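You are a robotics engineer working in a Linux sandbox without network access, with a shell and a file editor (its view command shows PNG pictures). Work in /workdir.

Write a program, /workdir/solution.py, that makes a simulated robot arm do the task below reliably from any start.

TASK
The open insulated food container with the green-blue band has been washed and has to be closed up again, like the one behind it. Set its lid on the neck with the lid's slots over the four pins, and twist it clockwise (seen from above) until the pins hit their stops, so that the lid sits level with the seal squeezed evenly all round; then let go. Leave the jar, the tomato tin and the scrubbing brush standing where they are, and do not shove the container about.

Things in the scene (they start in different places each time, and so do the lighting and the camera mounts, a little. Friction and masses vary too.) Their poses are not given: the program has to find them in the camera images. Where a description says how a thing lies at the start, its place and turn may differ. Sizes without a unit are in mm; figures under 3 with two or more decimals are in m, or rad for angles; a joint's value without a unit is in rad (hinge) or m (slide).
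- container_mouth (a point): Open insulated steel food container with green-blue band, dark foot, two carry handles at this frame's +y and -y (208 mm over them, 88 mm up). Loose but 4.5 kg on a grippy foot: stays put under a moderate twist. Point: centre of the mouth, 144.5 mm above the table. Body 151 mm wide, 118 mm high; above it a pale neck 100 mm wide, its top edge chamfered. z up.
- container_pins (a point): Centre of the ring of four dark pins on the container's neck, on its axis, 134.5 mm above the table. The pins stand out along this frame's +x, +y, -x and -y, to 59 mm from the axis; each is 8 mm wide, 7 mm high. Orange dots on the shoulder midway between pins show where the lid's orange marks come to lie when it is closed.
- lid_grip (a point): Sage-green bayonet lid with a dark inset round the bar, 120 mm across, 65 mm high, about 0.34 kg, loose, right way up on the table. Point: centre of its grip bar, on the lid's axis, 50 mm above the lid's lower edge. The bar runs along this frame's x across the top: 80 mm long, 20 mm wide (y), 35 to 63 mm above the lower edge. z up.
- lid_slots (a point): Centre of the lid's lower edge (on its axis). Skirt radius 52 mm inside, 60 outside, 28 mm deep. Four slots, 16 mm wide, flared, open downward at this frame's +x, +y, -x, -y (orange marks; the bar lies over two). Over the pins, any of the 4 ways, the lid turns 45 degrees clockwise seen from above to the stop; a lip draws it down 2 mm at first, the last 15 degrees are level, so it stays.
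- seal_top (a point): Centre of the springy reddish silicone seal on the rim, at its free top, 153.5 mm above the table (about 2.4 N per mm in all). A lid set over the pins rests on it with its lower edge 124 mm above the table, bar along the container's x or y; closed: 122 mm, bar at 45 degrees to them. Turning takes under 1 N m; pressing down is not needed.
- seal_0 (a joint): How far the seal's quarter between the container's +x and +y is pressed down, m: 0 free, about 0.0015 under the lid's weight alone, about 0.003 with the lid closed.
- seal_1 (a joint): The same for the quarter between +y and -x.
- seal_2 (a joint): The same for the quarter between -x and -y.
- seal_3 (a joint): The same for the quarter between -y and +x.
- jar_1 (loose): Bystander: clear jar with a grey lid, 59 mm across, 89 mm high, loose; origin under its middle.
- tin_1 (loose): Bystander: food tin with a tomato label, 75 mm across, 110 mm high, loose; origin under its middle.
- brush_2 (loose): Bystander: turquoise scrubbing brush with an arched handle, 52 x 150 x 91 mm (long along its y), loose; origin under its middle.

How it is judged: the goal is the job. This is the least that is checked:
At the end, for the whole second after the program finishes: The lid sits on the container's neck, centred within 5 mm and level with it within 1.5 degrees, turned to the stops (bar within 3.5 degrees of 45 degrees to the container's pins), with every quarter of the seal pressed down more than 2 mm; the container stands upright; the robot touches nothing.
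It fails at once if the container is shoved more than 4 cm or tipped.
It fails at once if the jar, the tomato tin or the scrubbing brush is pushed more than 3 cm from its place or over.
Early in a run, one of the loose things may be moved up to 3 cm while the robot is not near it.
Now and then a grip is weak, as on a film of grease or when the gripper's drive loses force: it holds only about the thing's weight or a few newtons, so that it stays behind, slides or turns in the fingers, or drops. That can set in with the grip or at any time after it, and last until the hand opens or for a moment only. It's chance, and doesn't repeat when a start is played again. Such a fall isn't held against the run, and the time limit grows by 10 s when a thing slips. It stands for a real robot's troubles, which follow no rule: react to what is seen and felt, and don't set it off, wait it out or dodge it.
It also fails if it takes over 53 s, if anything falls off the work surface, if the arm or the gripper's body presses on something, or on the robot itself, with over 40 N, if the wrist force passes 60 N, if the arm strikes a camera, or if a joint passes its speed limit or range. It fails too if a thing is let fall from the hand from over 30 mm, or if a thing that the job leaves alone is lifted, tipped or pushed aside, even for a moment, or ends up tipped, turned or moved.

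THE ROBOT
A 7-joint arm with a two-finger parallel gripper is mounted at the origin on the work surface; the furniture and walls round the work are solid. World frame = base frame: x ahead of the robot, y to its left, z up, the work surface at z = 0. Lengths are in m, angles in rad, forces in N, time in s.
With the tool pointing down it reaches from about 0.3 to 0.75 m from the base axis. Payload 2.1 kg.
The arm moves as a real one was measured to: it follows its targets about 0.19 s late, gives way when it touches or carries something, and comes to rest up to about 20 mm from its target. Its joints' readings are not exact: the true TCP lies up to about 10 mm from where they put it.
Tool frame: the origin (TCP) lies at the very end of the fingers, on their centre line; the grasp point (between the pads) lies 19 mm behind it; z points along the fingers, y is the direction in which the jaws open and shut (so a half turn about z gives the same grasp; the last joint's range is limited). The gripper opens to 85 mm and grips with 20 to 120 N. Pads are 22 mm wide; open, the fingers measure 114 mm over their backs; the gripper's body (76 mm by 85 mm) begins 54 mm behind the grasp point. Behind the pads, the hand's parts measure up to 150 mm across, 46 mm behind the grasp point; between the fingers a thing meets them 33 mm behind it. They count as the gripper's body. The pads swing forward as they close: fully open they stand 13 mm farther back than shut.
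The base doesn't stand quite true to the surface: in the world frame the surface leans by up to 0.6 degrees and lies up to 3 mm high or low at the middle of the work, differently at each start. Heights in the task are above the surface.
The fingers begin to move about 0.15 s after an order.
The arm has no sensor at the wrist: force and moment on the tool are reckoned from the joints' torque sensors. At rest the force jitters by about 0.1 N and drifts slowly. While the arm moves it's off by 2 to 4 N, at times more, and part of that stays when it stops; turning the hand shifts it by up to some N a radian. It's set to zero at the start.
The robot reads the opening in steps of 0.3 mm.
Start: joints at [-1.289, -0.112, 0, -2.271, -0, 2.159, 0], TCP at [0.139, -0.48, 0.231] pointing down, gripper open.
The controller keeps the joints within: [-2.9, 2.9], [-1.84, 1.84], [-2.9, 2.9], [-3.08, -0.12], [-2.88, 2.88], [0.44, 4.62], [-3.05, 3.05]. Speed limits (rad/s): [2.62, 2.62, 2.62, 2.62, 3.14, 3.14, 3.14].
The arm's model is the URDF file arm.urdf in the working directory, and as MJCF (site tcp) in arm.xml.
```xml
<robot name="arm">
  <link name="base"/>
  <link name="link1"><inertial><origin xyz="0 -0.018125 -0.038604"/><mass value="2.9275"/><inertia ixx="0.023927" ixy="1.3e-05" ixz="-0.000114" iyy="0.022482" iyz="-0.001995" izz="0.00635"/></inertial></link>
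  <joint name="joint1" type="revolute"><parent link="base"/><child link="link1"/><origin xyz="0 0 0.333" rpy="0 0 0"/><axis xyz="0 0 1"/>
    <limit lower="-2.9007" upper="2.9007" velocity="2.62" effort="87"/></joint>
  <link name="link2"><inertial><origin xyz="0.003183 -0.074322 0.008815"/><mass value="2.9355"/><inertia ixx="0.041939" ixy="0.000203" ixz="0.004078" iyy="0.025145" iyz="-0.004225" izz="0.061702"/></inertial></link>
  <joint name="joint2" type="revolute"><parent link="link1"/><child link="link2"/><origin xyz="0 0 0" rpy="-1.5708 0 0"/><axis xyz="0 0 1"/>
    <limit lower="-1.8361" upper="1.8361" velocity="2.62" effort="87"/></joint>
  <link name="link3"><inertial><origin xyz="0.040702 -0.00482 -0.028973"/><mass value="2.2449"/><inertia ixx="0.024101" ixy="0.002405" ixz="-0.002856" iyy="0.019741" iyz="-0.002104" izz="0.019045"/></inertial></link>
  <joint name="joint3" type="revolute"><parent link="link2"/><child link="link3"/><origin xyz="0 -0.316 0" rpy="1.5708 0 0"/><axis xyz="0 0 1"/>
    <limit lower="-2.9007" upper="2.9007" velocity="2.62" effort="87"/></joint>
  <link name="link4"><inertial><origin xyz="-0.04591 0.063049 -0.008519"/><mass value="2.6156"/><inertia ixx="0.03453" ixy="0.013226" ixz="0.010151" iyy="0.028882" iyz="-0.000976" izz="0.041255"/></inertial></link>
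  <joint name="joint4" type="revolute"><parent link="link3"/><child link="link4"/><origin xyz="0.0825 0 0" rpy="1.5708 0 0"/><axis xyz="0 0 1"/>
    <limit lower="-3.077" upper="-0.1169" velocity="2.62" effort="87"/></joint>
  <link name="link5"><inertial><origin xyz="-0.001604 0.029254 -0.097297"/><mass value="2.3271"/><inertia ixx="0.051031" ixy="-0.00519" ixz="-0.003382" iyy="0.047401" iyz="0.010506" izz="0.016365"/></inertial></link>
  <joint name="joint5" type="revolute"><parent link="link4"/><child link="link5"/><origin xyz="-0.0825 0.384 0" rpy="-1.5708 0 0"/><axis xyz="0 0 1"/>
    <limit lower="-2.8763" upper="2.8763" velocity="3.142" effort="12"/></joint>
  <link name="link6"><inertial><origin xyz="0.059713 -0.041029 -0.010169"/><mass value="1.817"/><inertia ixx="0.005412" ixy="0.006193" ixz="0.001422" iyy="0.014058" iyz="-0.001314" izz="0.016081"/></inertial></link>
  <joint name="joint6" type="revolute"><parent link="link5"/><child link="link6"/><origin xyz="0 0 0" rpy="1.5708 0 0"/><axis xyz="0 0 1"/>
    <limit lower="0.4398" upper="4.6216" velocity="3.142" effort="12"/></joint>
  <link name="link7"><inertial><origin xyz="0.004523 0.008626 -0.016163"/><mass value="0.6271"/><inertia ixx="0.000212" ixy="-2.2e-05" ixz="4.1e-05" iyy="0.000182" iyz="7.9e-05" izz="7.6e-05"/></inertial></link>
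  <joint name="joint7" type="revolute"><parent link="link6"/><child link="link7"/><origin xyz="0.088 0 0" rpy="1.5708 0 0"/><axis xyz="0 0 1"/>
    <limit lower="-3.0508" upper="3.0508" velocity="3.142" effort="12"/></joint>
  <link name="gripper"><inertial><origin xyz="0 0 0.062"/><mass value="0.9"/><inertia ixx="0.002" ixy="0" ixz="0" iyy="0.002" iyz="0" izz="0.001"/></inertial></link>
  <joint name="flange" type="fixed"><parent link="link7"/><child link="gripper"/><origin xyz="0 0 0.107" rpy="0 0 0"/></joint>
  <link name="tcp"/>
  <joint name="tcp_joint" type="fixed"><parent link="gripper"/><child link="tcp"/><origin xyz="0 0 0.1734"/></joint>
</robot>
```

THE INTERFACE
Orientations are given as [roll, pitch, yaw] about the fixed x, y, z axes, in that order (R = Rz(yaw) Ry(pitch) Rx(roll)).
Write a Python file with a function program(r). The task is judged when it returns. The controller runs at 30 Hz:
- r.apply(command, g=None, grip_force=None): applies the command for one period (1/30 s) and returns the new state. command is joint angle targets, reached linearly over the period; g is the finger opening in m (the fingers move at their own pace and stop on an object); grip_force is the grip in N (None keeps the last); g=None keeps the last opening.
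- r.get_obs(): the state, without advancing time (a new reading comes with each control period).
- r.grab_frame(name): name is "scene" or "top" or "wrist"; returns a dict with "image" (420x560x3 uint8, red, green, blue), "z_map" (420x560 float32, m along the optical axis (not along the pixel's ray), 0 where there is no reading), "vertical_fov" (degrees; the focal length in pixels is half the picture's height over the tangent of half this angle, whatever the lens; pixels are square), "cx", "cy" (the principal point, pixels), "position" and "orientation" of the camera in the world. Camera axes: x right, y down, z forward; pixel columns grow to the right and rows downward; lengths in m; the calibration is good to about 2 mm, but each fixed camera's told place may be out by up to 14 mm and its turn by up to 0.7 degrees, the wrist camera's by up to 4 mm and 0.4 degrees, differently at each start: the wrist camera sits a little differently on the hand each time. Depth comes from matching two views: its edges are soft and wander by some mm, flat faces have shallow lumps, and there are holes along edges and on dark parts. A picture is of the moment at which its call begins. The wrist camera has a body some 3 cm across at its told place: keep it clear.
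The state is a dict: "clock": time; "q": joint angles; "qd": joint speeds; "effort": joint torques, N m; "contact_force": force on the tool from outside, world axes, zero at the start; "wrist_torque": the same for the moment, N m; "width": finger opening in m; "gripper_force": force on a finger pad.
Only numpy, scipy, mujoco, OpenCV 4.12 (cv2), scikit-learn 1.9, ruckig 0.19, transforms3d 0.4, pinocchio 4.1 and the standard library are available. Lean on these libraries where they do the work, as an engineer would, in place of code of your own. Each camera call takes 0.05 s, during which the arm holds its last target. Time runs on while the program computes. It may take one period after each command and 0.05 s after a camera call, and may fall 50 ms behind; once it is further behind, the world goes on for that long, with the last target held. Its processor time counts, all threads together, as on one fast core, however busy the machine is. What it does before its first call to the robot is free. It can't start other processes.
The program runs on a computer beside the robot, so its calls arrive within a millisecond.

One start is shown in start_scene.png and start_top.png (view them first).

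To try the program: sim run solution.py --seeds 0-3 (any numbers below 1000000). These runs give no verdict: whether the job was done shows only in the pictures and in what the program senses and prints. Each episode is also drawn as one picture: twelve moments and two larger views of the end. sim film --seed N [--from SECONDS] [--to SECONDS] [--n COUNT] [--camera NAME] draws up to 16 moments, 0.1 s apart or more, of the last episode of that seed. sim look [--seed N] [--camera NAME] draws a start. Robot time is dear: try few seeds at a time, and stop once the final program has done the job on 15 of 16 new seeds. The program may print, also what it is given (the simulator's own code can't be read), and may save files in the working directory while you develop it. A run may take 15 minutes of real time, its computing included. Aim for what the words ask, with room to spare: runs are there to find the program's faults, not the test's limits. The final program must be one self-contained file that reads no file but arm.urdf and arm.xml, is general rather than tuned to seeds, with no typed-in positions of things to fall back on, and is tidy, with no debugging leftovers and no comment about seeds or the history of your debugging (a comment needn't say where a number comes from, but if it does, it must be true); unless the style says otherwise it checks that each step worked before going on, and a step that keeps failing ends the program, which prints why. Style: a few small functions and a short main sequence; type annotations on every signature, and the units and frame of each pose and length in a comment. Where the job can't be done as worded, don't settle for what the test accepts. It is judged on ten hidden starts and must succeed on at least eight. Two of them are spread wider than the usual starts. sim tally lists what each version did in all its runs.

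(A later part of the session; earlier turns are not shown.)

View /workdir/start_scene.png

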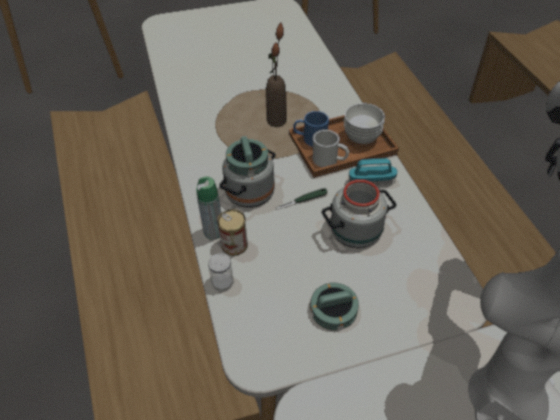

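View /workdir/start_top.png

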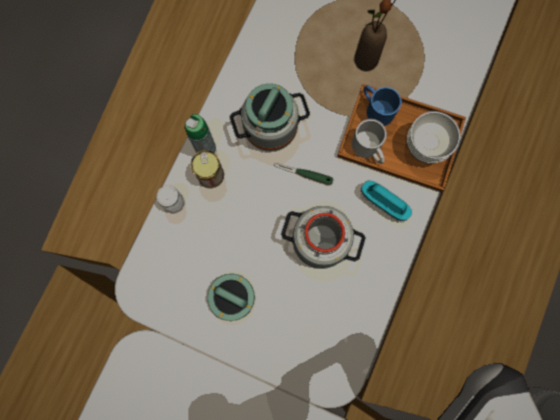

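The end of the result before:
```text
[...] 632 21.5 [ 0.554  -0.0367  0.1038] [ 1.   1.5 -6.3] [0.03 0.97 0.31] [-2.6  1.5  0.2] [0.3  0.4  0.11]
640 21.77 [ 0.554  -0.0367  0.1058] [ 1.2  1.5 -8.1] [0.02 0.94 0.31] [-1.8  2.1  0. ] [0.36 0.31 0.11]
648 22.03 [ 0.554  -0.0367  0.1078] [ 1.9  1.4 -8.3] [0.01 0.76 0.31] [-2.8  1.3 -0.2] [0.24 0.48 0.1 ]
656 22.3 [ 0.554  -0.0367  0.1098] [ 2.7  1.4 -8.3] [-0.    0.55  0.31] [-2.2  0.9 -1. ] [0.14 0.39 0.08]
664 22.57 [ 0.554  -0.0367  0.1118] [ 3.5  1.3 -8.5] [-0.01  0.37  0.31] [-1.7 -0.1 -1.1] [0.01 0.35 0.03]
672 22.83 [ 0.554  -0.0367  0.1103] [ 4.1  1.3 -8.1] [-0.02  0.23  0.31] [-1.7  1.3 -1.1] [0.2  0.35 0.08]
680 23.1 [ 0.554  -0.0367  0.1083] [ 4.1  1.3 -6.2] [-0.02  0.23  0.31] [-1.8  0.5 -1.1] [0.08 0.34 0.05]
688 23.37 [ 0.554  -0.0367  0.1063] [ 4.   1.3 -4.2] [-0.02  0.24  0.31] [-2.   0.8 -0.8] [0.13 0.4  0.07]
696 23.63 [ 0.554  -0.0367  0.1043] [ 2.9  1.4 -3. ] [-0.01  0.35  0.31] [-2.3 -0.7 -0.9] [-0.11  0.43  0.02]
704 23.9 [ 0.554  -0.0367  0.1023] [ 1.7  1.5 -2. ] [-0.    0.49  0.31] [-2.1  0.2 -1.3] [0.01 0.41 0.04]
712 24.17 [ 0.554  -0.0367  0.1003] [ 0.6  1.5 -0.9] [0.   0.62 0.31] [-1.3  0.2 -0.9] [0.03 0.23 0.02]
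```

```bash
cd /workdir; cat > solution.py <<'E'
"""Close the insulated food container: pick up its bayonet lid, seat it over the pins, twist it home.

Lengths are in m, angles in rad, forces in N, times in s. A Pose is a 4x4 matrix in the world frame
unless a comment names another frame. All frames have z up:
  container: on its axis at table level, x through a pin
  lid:       centre of its lower edge, x along the grip bar
  hand:      the tool frame turned half round about x (origin at the TCP, fingers along -z)
"""
from collections import deque
from itertools import combinations
from typing import Any, Callable, NamedTuple, Optional

import cv2
import mujoco
import numpy as np
import ruckig
from scipy.spatial.transform import Rotation
from sklearn.linear_model import RANSACRegressor

Array = np.ndarray
Pose = np.ndarray

# Container frame, m.
SEAL_RADIUS, SEAL_TOP = 0.044, 0.1535
DOT_RADIUS, DOT_HEIGHT = 0.0658, 0.116    # orange dots on the shoulder
SEATED_HEIGHT = 0.124                     # lid's lower edge, resting on the seal
CLOSED_HEIGHT = 0.122                     # lid's lower edge, twisted home
ENTERED_HEIGHT = 0.129                    # below this the pins must be in the slots
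CARRY_HEIGHT = 0.185                      # lid's lower edge on the way to the neck
# Lid frame, m.
MARK_RADIUS, LID_TOP = 0.0498, 0.035      # orange marks on the lid's top face
BAR_WIDTH = 0.020
GRIP_HEIGHT = 0.040                       # TCP while gripping the bar
TWIST = np.radians(45)                    # clockwise, from the slots to the stops

OPENING = 0.055                           # m, round the bar
GRIP_FORCE = 100.0                        # N
DT = 1 / 30                               # s
TIME_LIMIT = 53.0                         # s
ATTEMPTS = 4

# Bounds in OpenCV's hue, saturation, value; hue wraps round at 180.
RED = ((172, 110, 35), (7, 255, 255))
ORANGE = ((8, 95, 45), (22, 255, 255))
SAGE = ((55, 22, 18), (94, 115, 255))

# Speed and acceleration: m/s, m/s^2, rad/s, rad/s^2.
FAST = (0.45, 1.2, 1.5, 4.0)
CARRY = (0.30, 0.8, 1.0, 3.0)
NEAR = (0.12, 0.5, 0.7, 2.5)
TOUCH = (0.04, 0.3, 0.25, 1.5)


class StepFailed(Exception):
    """A step's check did not pass; the message says why."""


# ---------------------------------------------------------------- poses

def pose(x: float = 0, y: float = 0, z: float = 0,
         tilt_x: float = 0, tilt_y: float = 0, yaw: float = 0) -> Pose:
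    """Pose from a position (m) and intrinsic XYZ angles (rad)."""
    matrix = np.eye(4)
    matrix[:3, :3] = Rotation.from_euler("XYZ", [tilt_x, tilt_y, yaw]).as_matrix()
    matrix[:3, 3] = x, y, z
    return matrix


def wrap(angle: float, period: float = 2 * np.pi) -> float:
    """The equivalent angle nearest to zero (rad)."""
    return (angle + period / 2) % period - period / 2


def azimuth(frame: Pose) -> float:
    """Direction from the robot's base to the frame (rad)."""
    return np.arctan2(frame[1, 3], frame[0, 3])


def coordinates(frame: Pose) -> Array:
    """Inverse of pose(); yaw is kept within half a turn of the azimuth, as the last joint is."""
    tilt_x, tilt_y, yaw = Rotation.from_matrix(frame[:3, :3]).as_euler("XYZ")
    return np.r_[frame[:3, 3], tilt_x, tilt_y, azimuth(frame) + wrap(yaw - azimuth(frame))]


def relative(base: Pose, frame: Pose) -> Pose:
    """`frame` expressed in `base`."""
    return np.linalg.inv(base) @ frame


def local(base: Pose, points: Array) -> Array:
    """World points (m) expressed in `base`."""
    return (points - base[:3, 3]) @ base[:3, :3]


def tilt(frame: Pose) -> float:
    """Angle between the frame's z and its parent's (rad)."""
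    return np.arccos(min(frame[2, 2], 1.0))


def yaw_of(frame: Pose) -> float:
    """Turn of the frame's x about its parent's z (rad)."""
    return np.arctan2(frame[1, 0], frame[0, 0])


def easiest_turn(frame: Pose, ways: int, hand: Pose) -> Pose:
    """Of a frame's equivalent turns, one near the hand's that leaves the wrist room to twist."""
    wanted = azimuth(frame) + np.clip(wrap(yaw_of(hand) - azimuth(hand)), -0.3, 0.6)
    step = 2 * np.pi / ways
    return frame @ pose(yaw=step * round(wrap(wanted - yaw_of(frame)) / step))


# ---------------------------------------------------------------- arm

class Arm:
    """Straight-line hand motion, with an integral trim against joint friction and sag."""

    FLIP = np.diag([1.0, -1.0, -1.0])
    SOLVED = [0, 1, 3, 4, 5, 6]           # joint 3 stays where it starts
    MAX_STEP = 0.75 * DT * np.array([2.62] * 4 + [3.14] * 3)    # rad per period
    LAG = 6                               # periods by which the arm follows its targets
    TRIM_GAIN = 3.0                       # 1/s
    MAX_PUSH = 28.0                       # N of change in tool force within one move

    def __init__(self, robot: Any) -> None:
        self.model = mujoco.MjModel.from_xml_path("arm.xml")
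        self.data = mujoco.MjData(self.model)
        self.robot = robot
        self.state = robot.get_obs()
        self.command = np.array(self.state["q"])
        self.joint_targets = deque([self.command.copy()] * self.LAG, maxlen=self.LAG)
        self.trim = np.zeros(7)           # rad, added to the joint targets
        self.target = self.hand()
        self.holding = False

    def forward(self, q: Array) -> Pose:
        """Hand pose at joint angles q."""
        self.data.qpos[:] = q
        mujoco.mj_kinematics(self.model, self.data)
        frame = np.eye(4)
        frame[:3, :3] = self.data.site("tcp").xmat.reshape(3, 3) @ self.FLIP
        frame[:3, 3] = self.data.site("tcp").xpos
        return frame

    def inverse(self, goal: Pose) -> Array:
        """Joint angles for a hand pose close to the present target."""
        q, jacobian = self.joint_targets[-1].copy(), np.zeros((6, 7))
        for _ in range(10):
            now = self.forward(q)
            turn = Rotation.from_matrix(goal[:3, :3] @ now[:3, :3].T).as_rotvec()
            error = np.r_[goal[:3, 3] - now[:3, 3], turn]
            if np.abs(error).max() < 1e-5:
                if np.all(np.abs(q - self.model.jnt_range.mean(1)) < np.ptp(self.model.jnt_range, axis=1) / 2 - 0.1):
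                    return q
                break
            mujoco.mj_comPos(self.model, self.data)
            mujoco.mj_jacSite(self.model, self.data, jacobian[:3], jacobian[3:], self.model.site("tcp").id)
            q[self.SOLVED] += np.linalg.solve(jacobian[:, self.SOLVED], error)
        raise StepFailed("the pose is out of reach")

    def hand(self) -> Pose:
        """Hand pose by the joints' readings."""
        return self.forward(self.state["q"])

    def step(self, target: Pose, trimming: bool) -> None:
        """One control period. The trim is held in contact, so that the arm gives way."""
        q = self.inverse(target)
        if trimming:
            error = np.clip(self.joint_targets[0] - self.state["q"], -0.02, 0.02)
            self.trim = np.clip(self.trim + self.TRIM_GAIN * DT * error, -0.06, 0.06)
        self.target = target
        self.joint_targets.append(q)
        self.command = self.command + np.clip(q + self.trim - self.command, -self.MAX_STEP, self.MAX_STEP)
        self.state = self.robot.apply(self.command)
        if self.holding and self.state["width"] < BAR_WIDTH / 2:
            self.holding = False
            raise StepFailed("the lid slipped out of the fingers")

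    def move(self, goal: Pose, pace: tuple, trimming: bool = True,
             until: Callable[[], bool] = lambda: False) -> None:
        """Move the hand's target to `goal` in a straight line, or until a condition holds."""
        speed, acceleration, turn_speed, turn_acceleration = pace
        request, path = ruckig.InputParameter(6), ruckig.Trajectory(6)
        request.current_position, request.target_position = coordinates(self.target), coordinates(goal)
        request.max_velocity = [speed] * 3 + [turn_speed] * 3
        request.max_acceleration = [acceleration] * 3 + [turn_acceleration] * 3
        request.max_jerk = [8 * limit for limit in request.max_acceleration]
        request.synchronization = ruckig.Synchronization.Phase
        ruckig.Ruckig(6).calculate(request, path)
        force = self.state["contact_force"]
        for time in np.arange(DT, path.duration + DT, DT):
            self.step(pose(*path.at_time(min(time, path.duration))[0]), trimming)
            if np.linalg.norm(self.state["contact_force"] - force) > self.MAX_PUSH:
                self.relax()
                raise StepFailed("the hand ran into something")
            if until():
                return

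    def hold(self, seconds: float, trimming: bool = False) -> None:
        """Keep the target for a while."""
        for _ in range(round(seconds / DT)):
            self.step(self.target, trimming)

    def settle(self, within: float, seconds: float) -> None:
        """Wait, `seconds` at most, until the hand is calm and `within` (m) of its target."""
        for _ in range(round(seconds / DT)):
            self.step(self.target, True)
            error = relative(self.target, self.hand())
            turn = Rotation.from_matrix(error[:3, :3]).magnitude()
            if (np.linalg.norm(error[:3, 3]) < within and turn < 8 * within
                    and np.abs(self.state["qd"]).max() < 0.04):
                return

    def relax(self) -> None:
        """Stop pushing: make the hand's present pose its target."""
        self.trim[:] = 0
        self.step(self.hand(), False)

    def set_fingers(self, opening: float) -> None:
        """Order a finger opening (m) without waiting for it."""
        self.holding = False
        self.state = self.robot.apply(self.command, g=opening, grip_force=GRIP_FORCE)


# ---------------------------------------------------------------- vision

class View(NamedTuple):
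    hsv: Array        # picture
    points: Array     # world position of each pixel, m; NaN without a depth reading
    rays: Array       # world direction of each pixel, scaled to unit depth
    eye: Array        # world position of the camera, m
    focal: float      # pixels


def look(arm: Arm, camera: str) -> View:
    """Take a picture and place its pixels in the world."""
    frame = arm.robot.grab_frame(camera)
    arm.state = arm.robot.get_obs()
    depth = np.where(frame["z_map"] > 0, frame["z_map"], np.nan)
    focal = depth.shape[0] / 2 / np.tan(np.radians(frame["vertical_fov"]) / 2)
    row, column = np.indices(depth.shape)
    rays = np.dstack([(column - frame["cx"]) / focal, (row - frame["cy"]) / focal, np.ones(depth.shape)])
    rays = rays @ Rotation.from_euler("xyz", frame["orientation"]).as_matrix().T
    eye = np.asarray(frame["position"])
    return View(cv2.cvtColor(frame["image"], cv2.COLOR_RGB2HSV), eye + rays * depth[..., None], rays, eye, focal)


def coloured(view: View, colour: tuple) -> Array:
    """Mask of the pixels within a colour's bounds."""
    (hue_low, *low), (hue_high, *high) = colour
    in_hue = (view.hsv[..., 0].astype(int) - hue_low) % 180 <= (hue_high - hue_low) % 180
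    return in_hue & (cv2.inRange(view.hsv, (0, *low), (180, *high)) > 0)


def find_ring(points: Array, radius: float) -> Optional[Array]:
    """World centre (m) of the roughly level ring of this radius that the points cover best."""
    cell, reach = 0.004, 1.0              # m: grid pitch, and its extent about the robot's base
    edges = np.arange(-reach, reach, cell)
    occupied = np.histogram2d(points[:, 0], points[:, 1], (edges, edges))[0] > 0
    offsets = np.arange(-16, 17) * cell
    ring = (np.abs(np.hypot(*np.meshgrid(offsets, offsets)) - radius) < 0.005).astype(np.float32)
    cover = cv2.filter2D(occupied.astype(np.float32), -1, ring / ring.sum())
    if cover.max() < 0.35:
        return None
    centre = edges[list(np.unravel_index(cover.argmax(), cover.shape))] + cell / 2
    on_ring = np.abs(np.linalg.norm(points[:, :2] - centre, axis=1) - radius) < 0.006
    return np.r_[centre, np.median(points[on_ring, 2])]


def fit_plane(points: Array, near: Array) -> Pose:
    """Frame on the plane that holds most of the world points, above or below `near` (m)."""
    if len(points) < 200:
        raise StepFailed("too few depth readings to fit a surface")
    points = points[::len(points) // 1500 + 1]
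    fit = RANSACRegressor(residual_threshold=0.0015, max_trials=40, stop_probability=0.9999, random_state=0)
    fit.fit(points[:, :2] - near[:2], points[:, 2])
    slope_x, slope_y = fit.estimator_.coef_
    return pose(*near[:2], fit.estimator_.intercept_,
                np.arctan(slope_y), -np.arctan(slope_x / np.hypot(1, slope_y)))


def orange_spots(view: View, plane: Pose, min_area: float) -> Array:
    """Centres of the whole orange spots (m^2 or more) lying on a plane, as x + iy in its frame (m)."""
    count, labels, boxes, _ = cv2.connectedComponentsWithStats(coloured(view, ORANGE).astype(np.uint8))
    eye, spots = local(plane, view.eye), []
    for label in range(1, count):
        left, top, width, height, pixels = boxes[label]
        if not 15 < pixels < 1500:
            continue
        window = np.s_[top:top + height, left:left + width]
        blob = labels[window] == label
        heights = local(plane, view.points[window][blob])[:, 2]
        ray = view.rays[window][blob].mean(0) @ plane[:3, :3]
        depth = -eye[2] / ray[2]
        area = pixels * (depth / view.focal) ** 2 / abs(ray[2])
        if area > min_area and np.mean(np.abs(heights) < 0.006) > 0.4:
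            spots.append(complex(*(eye + depth * ray)[:2]))
    return np.array(spots)


def fit_cross(spots: Array, radius: float, what: str) -> Pose:
    """Frame, in the spots' plane and near its origin, with x through one of four spots on a circle."""
    best_score, best = -np.inf, None
    for first, second in combinations(spots, 2):
        for quarter in (1j, -1, -1j):
            arm = (first - second) / (1 - quarter)
            centre = first - arm
            quarters = 1j ** np.round(np.angle((spots - centre) / arm) / (np.pi / 2))
            agree = np.abs(spots - centre - arm * quarters) < 0.004
            score = agree.sum() - abs(centre) / 0.05
            if abs(abs(arm) - radius) < 0.003 and abs(centre) < 0.06 and score > best_score:
                best_score, best = score, (spots[agree], quarters[agree])
    if best is None:
        raise StepFailed(f"cannot see {what}")
    spots, quarters = best
    yaw = np.angle(np.vdot(quarters - quarters.mean(), spots - spots.mean()))
    centre = np.mean(spots - radius * np.exp(1j * yaw) * quarters)
    return pose(centre.real, centre.imag, yaw=yaw)


def measure_container(view: View, near: Array) -> Pose:
    """Container's pose, any of its four ways, from a wrist view; `near` is its rough place (m)."""
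    points = view.points[::4, ::4].reshape(-1, 3)
    table = fit_plane(points[(np.abs(points[:, 2]) < 0.03)
                             & (np.linalg.norm(points[:, :2] - near[:2], axis=1) < 0.25)], near)
    spots = orange_spots(view, table @ pose(z=DOT_HEIGHT), 15e-6)
    return table @ fit_cross(spots, DOT_RADIUS, "the dots on the container") @ pose(yaw=TWIST)


def measure_lid(view: View, near: Array) -> Pose:
    """Lid's pose, either way round, from a wrist view; `near` is roughly its top's centre (m)."""
    points = view.points[coloured(view, SAGE)]
    points = points[np.linalg.norm(points - near, axis=1) < 0.09]
    top = fit_plane(points, near)
    top = top @ fit_cross(orange_spots(view, top, 35e-6), MARK_RADIUS, "the marks on the lid")
    points = local(top, points)
    bar = np.abs(points[(points[:, 2] > 0.012) & (np.hypot(points[:, 0], points[:, 1]) < 0.045), :2])
    if len(bar) < 50:
        raise StepFailed("cannot see the lid's bar")
    return top @ pose(z=-LID_TOP, yaw=0 if bar[:, 0].mean() > bar[:, 1].mean() else np.pi / 2)


def spot_container(view: View) -> Optional[Array]:
    """Rough world place (m) of the open container's seal."""
    points = view.points[coloured(view, RED)]
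    return find_ring(points[np.abs(points[:, 2] - SEAL_TOP) < 0.035], SEAL_RADIUS)


def spot_lid(view: View, container: Array) -> Optional[Array]:
    """Rough world place (m) of the lid's top: low down, or on our container, so not its twin's."""
    points = view.points[coloured(view, SAGE)]
    ours = np.linalg.norm(points[:, :2] - container[:2], axis=1) < 0.11
    return find_ring(points[(points[:, 2] > 0.01) & (points[:, 2] < np.where(ours, 0.24, 0.10))], MARK_RADIUS)


def search(arm: Arm, cameras: tuple, spot: Callable[[View], Optional[Array]], what: str) -> Array:
    """Rough world place (m) of a thing, from the first camera that shows it."""
    for camera in cameras:
        place = spot(look(arm, camera))
        if place is not None:
            return place
    raise StepFailed(f"cannot find {what}")


# ---------------------------------------------------------------- steps

def lid_top(lid: Pose) -> Array:
    """World place (m) of the centre of the lid's top face."""
    return (lid @ pose(z=LID_TOP))[:3, 3]


def view_from_above(arm: Arm, place: Array, height: float) -> View:
    """Wrist view with the TCP `height` (m) over a world place and the hand's turn kept easy."""
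    above = pose(place[0], place[1], place[2] + height)
    arm.move(above @ pose(yaw=azimuth(above)), FAST)
    arm.settle(0.010, 0.6)
    return look(arm, "wrist")


def survey_container(arm: Arm) -> Pose:
    """Find the open container and measure it from above."""
    place = search(arm, ("top", "scene"), spot_container, "the open container")
    return measure_container(view_from_above(arm, place, 0.13), place)


def survey_lid(arm: Arm, container: Pose) -> Pose:
    """Find the lid, wherever it lies, and measure it from above."""
    place = search(arm, ("top", "scene", "wrist"), lambda view: spot_lid(view, container[:3, 3]), "the lid")
    return measure_lid(view_from_above(arm, place, max(0.11, 0.23 - place[2])), place)


def grasp(arm: Arm, lid: Pose) -> None:
    """Grip the lid's bar, after a second look from the side it is gripped from."""
    if tilt(lid) > np.radians(35):
        raise StepFailed("the lid lies too steeply to be gripped")
    arm.set_fingers(OPENING)
    lid = easiest_turn(lid, 2, arm.target)
    arm.move(lid @ pose(z=GRIP_HEIGHT + 0.09), FAST)
    arm.settle(0.005, 0.6)
    seen = measure_lid(look(arm, "wrist"), lid_top(lid))
    lid = seen if abs(yaw_of(relative(lid, seen))) < np.pi / 2 else seen @ pose(yaw=np.pi)
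    arm.move(lid @ pose(z=GRIP_HEIGHT + 0.035), CARRY)
    arm.move(lid @ pose(z=GRIP_HEIGHT), NEAR)
    arm.settle(0.002, 0.7)
    arm.set_fingers(0.0)
    for _ in range(round(1.2 / DT)):
        arm.hold(DT)
        if arm.state["gripper_force"] > 0.6 * GRIP_FORCE:
            break
    arm.hold(0.1)
    if abs(arm.state["width"] - BAR_WIDTH) > 0.005:
        raise StepFailed(f"the fingers stopped {arm.state['width'] * 1000:.0f} mm apart, not on the bar")
    arm.holding = True


def held_lid(arm: Arm, view: View) -> Pose:
    """The gripped lid's pose in the hand frame, with x the same way as the hand's."""
    hand = arm.hand()
    lid = relative(hand, measure_lid(view, lid_top(hand @ pose(z=-GRIP_HEIGHT))))
    return lid if lid[0, 0] > 0 else lid @ pose(yaw=np.pi)


def carry(arm: Arm, container: Pose) -> Pose:
    """Lift the lid and bring it over the neck; returns the container's pose, turned the chosen way."""
    container = easiest_turn(container, 4, arm.target)
    above = container @ pose(z=CARRY_HEIGHT + GRIP_HEIGHT)
    arm.move(pose(z=above[2, 3] - arm.target[2, 3]) @ arm.target, CARRY)
    arm.move(above, CARRY)
    return container


def line_up(arm: Arm, container: Pose) -> tuple[Pose, Pose]:
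    """Measure lid and container in one picture, so that the camera's errors cancel, and line them up.

    Returns the container's pose and the hand's pose in the lid frame.
    """
    for _ in range(3):
        arm.settle(0.004, 0.6)
        view = look(arm, "wrist")
        lid = held_lid(arm, view)
        container = easiest_turn(measure_container(view, container[:3, 3]), 4, arm.target)
        if np.linalg.norm(relative(container, arm.hand() @ lid)[:2, 3]) < 0.015:
            return container, np.linalg.inv(lid)
        arm.move(container @ pose(z=CARRY_HEIGHT) @ np.linalg.inv(lid), NEAR)
    raise StepFailed("the lid does not come to rest over the neck")


def seat(arm: Arm, container: Pose, grip: Pose) -> None:
    """Lower the lid over the pins onto the seal; `grip` is the hand's pose in the lid frame."""
    def entered() -> bool:
        return relative(container, arm.hand() @ np.linalg.inv(grip))[2, 3] < ENTERED_HEIGHT

    arm.move(container @ pose(z=SEAL_TOP + 0.005) @ grip, NEAR)
    arm.settle(0.0015, 1.0)
    arm.move(container @ pose(z=SEAL_TOP - 0.008) @ grip, TOUCH)
    pressed = container @ pose(z=CLOSED_HEIGHT - 0.003)
    arm.move(pressed @ grip, TOUCH, trimming=False)
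    arm.hold(0.3)
    for x, y, yaw in ((0.006, 0, 0.07), (0, 0.006, -0.07), (-0.006, 0, 0.07), (0, -0.006, -0.07)):
        if entered():
            break
        arm.move(pressed @ pose(x, y, yaw=yaw) @ grip, TOUCH, trimming=False)
    if not entered():
        raise StepFailed("the lid does not go down over the pins")


def twist(arm: Arm, container: Pose, grip: Pose) -> None:
    """Turn the seated lid clockwise against its stops; `grip` is the hand's pose in the lid frame."""
    def turned(angle: float) -> Pose:
        return container @ pose(z=CLOSED_HEIGHT - 0.003, yaw=-angle) @ grip

    arm.move(turned(TWIST - np.radians(2)), NEAR, trimming=False)
    arm.move(turned(TWIST + np.radians(6)), (0.04, 0.3, 0.1, 1.5), trimming=False)
    arm.hold(0.4)


def let_go(arm: Arm) -> None:
    """Unload the arm, open the fingers and rise clear."""
    arm.relax()
    arm.hold(0.2)
    arm.set_fingers(OPENING)
    arm.hold(0.5)
    arm.move(arm.target @ pose(z=0.05), CARRY)


def inspect(arm: Arm, container: Pose) -> tuple[Pose, Pose]:
    """Poses of the container and of the lid on it, seen from above with the hand clear."""
    arm.move(container @ pose(z=0.26), FAST)
    arm.settle(0.006, 0.6)
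    view = look(arm, "wrist")
    container = easiest_turn(measure_container(view, container[:3, 3]), 4, arm.target)
    return container, measure_lid(view, lid_top(container @ pose(z=CLOSED_HEIGHT)))


def program(r: Any) -> None:
    arm = Arm(r)
    container = survey_container(arm)
    lid = survey_lid(arm, container)
    print(coordinates(container), coordinates(lid))
    grasp(arm, lid)
    print('grasped', arm.state['clock'])
    container = carry(arm, container)
    container, grip = line_up(arm, container)
    print('lined', arm.state['clock'], coordinates(container), coordinates(grip))
    seat(arm, container, grip)
    print('seated', arm.state['clock'], coordinates(relative(container, arm.hand() @ np.linalg.inv(grip))))
    look(arm, "wrist")
    twist(arm, container, grip)
    print('twisted', arm.state['clock'], coordinates(relative(container, arm.hand() @ np.linalg.inv(grip))))
    look(arm, "wrist")
    let_go(arm)
    container, lid = inspect(arm, container)
    print('end', arm.state['clock'], coordinates(container), coordinates(relative(container, lid)))
E
cat > dbg.py <<'E'
import numpy as np, pickle, traceback
np.set_printoptions(precision=4,suppress=True,linewidth=160)
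S={'__name__':'sol'}
exec(compile(open('solution.py').read(),'solution.py','exec'),S)
class W:
    def __init__(s,r): s.r=r;s.log=[];s.fr=[]
    def get_obs(s): return s.r.get_obs()
    def apply(s,c,**k):
        o=s.r.apply(c,**k);s.log.append((np.array(c),k,o));return o
    def grab_frame(s,n):
        o=s.r.get_obs();f=s.r.grab_frame(n);s.fr.append((n,o,f));return f
def program(r):
    w=W(r)
    try: S['program'](w)
    except Exception: print(traceback.format_exc())
    n=f"d/run_{abs(w.fr[0][2]['position'][0])*1e5:.0f}.pk";print(n)
    pickle.dump((w.log,w.fr),open(n,'wb'))
E
cat > off.py <<'E'
import pickle,glob,numpy as np,time
from solution import *
np.set_printoptions(precision=4,suppress=True,linewidth=160)
class R:
    def __init__(s,o,f):s.o,s.f=o,f
    def get_obs(s):return s.o
    def grab_frame(s,n):return s.f
def V(o,f): return look(Arm(R(o,f)),'x')
if __name__=='__main__':
  for fn in sorted(glob.glob('d/start*')):
    o,fr=pickle.load(open(fn,'rb'))
    for n in('top','scene'):
        v=V(o,fr[n]);c=spot_container(v);print(n,c,spot_lid(v,c))
  for fn in sorted(glob.glob('d/p2*')):
    log,fr=pickle.load(open(fn,'rb'))
    for t,o,f in fr:
        t0=time.time();v=V(o,f);p=Arm(R(o,f)).hand()[:3,3]
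        print(t,coordinates(measure_container(v,p) if t[0]=='c' else measure_lid(v,np.r_[p[:2],.04])),time.time()-t0)
E
python off.py
```

```text
top [ 0.502  -0.226   0.1501] [0.514  0.058  0.0375]
scene [ 0.51   -0.214   0.1438] [0.518  0.074  0.0302]
top [0.542  0.19   0.1582] [ 0.438  -0.206   0.0414]
scene [0.53   0.198  0.1358] [ 0.426  -0.19    0.0183]
top [0.438  0.19   0.1569] [ 0.554  -0.03    0.0437]
scene [0.418  0.186  0.1509] [ 0.526 -0.03   0.032]
top [ 0.51   -0.062   0.1395] [0.518  0.15   0.0312]
scene [ 0.53   -0.078   0.1369] [0.534  0.134  0.0268]
c30 [ 0.4349  0.1844  0.0095 -0.0023 -0.0136 -1.1718] 0.03117966651916504
c24 [ 0.4342  0.1853  0.0091 -0.003  -0.0119  1.9713] 0.014370441436767578
c20 [ 0.434   0.1859  0.0091 -0.0026 -0.0139 -1.1704] 0.013335704803466797
c20r [ 0.4334  0.1868  0.0092  0.0017 -0.0161 -1.1701] 0.013218879699707031
l24 [ 0.5485 -0.0542  0.0088 -0.0079 -0.0015  2.2182] 0.023970842361450195
l15 [ 0.5492 -0.0527  0.0085 -0.0122 -0.0049  2.2197] 0.0240933895111084
l10 [ 0.5497 -0.0518  0.0086 -0.0098 -0.0151  2.2228] 0.02343606948852539
c30 [ 0.5224 -0.0921  0.0059 -0.0131  0.0011  2.2642] 0.014711141586303711
c24 [ 0.5225 -0.0911  0.0058 -0.0117 -0.     -2.4475] 0.013105630874633789
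c20 [ 0.5225 -0.0904  0.0056 -0.0107 -0.0001 -2.4461] 0.013747930526733398
c20r [ 0.5249 -0.0889  0.0057 -0.0098 -0.0011 -2.4463] 0.01329350471496582
l24 [ 0.5565  0.112   0.006  -0.0096 -0.0033  1.6375] 0.02303600311279297
l15 [ 0.5563  0.1132  0.0066 -0.0209 -0.0068  1.6392] 0.02460026741027832
l10 [ 0.5563  0.1138  0.006  -0.0152 -0.0048  1.6411] 0.023611783981323242
```

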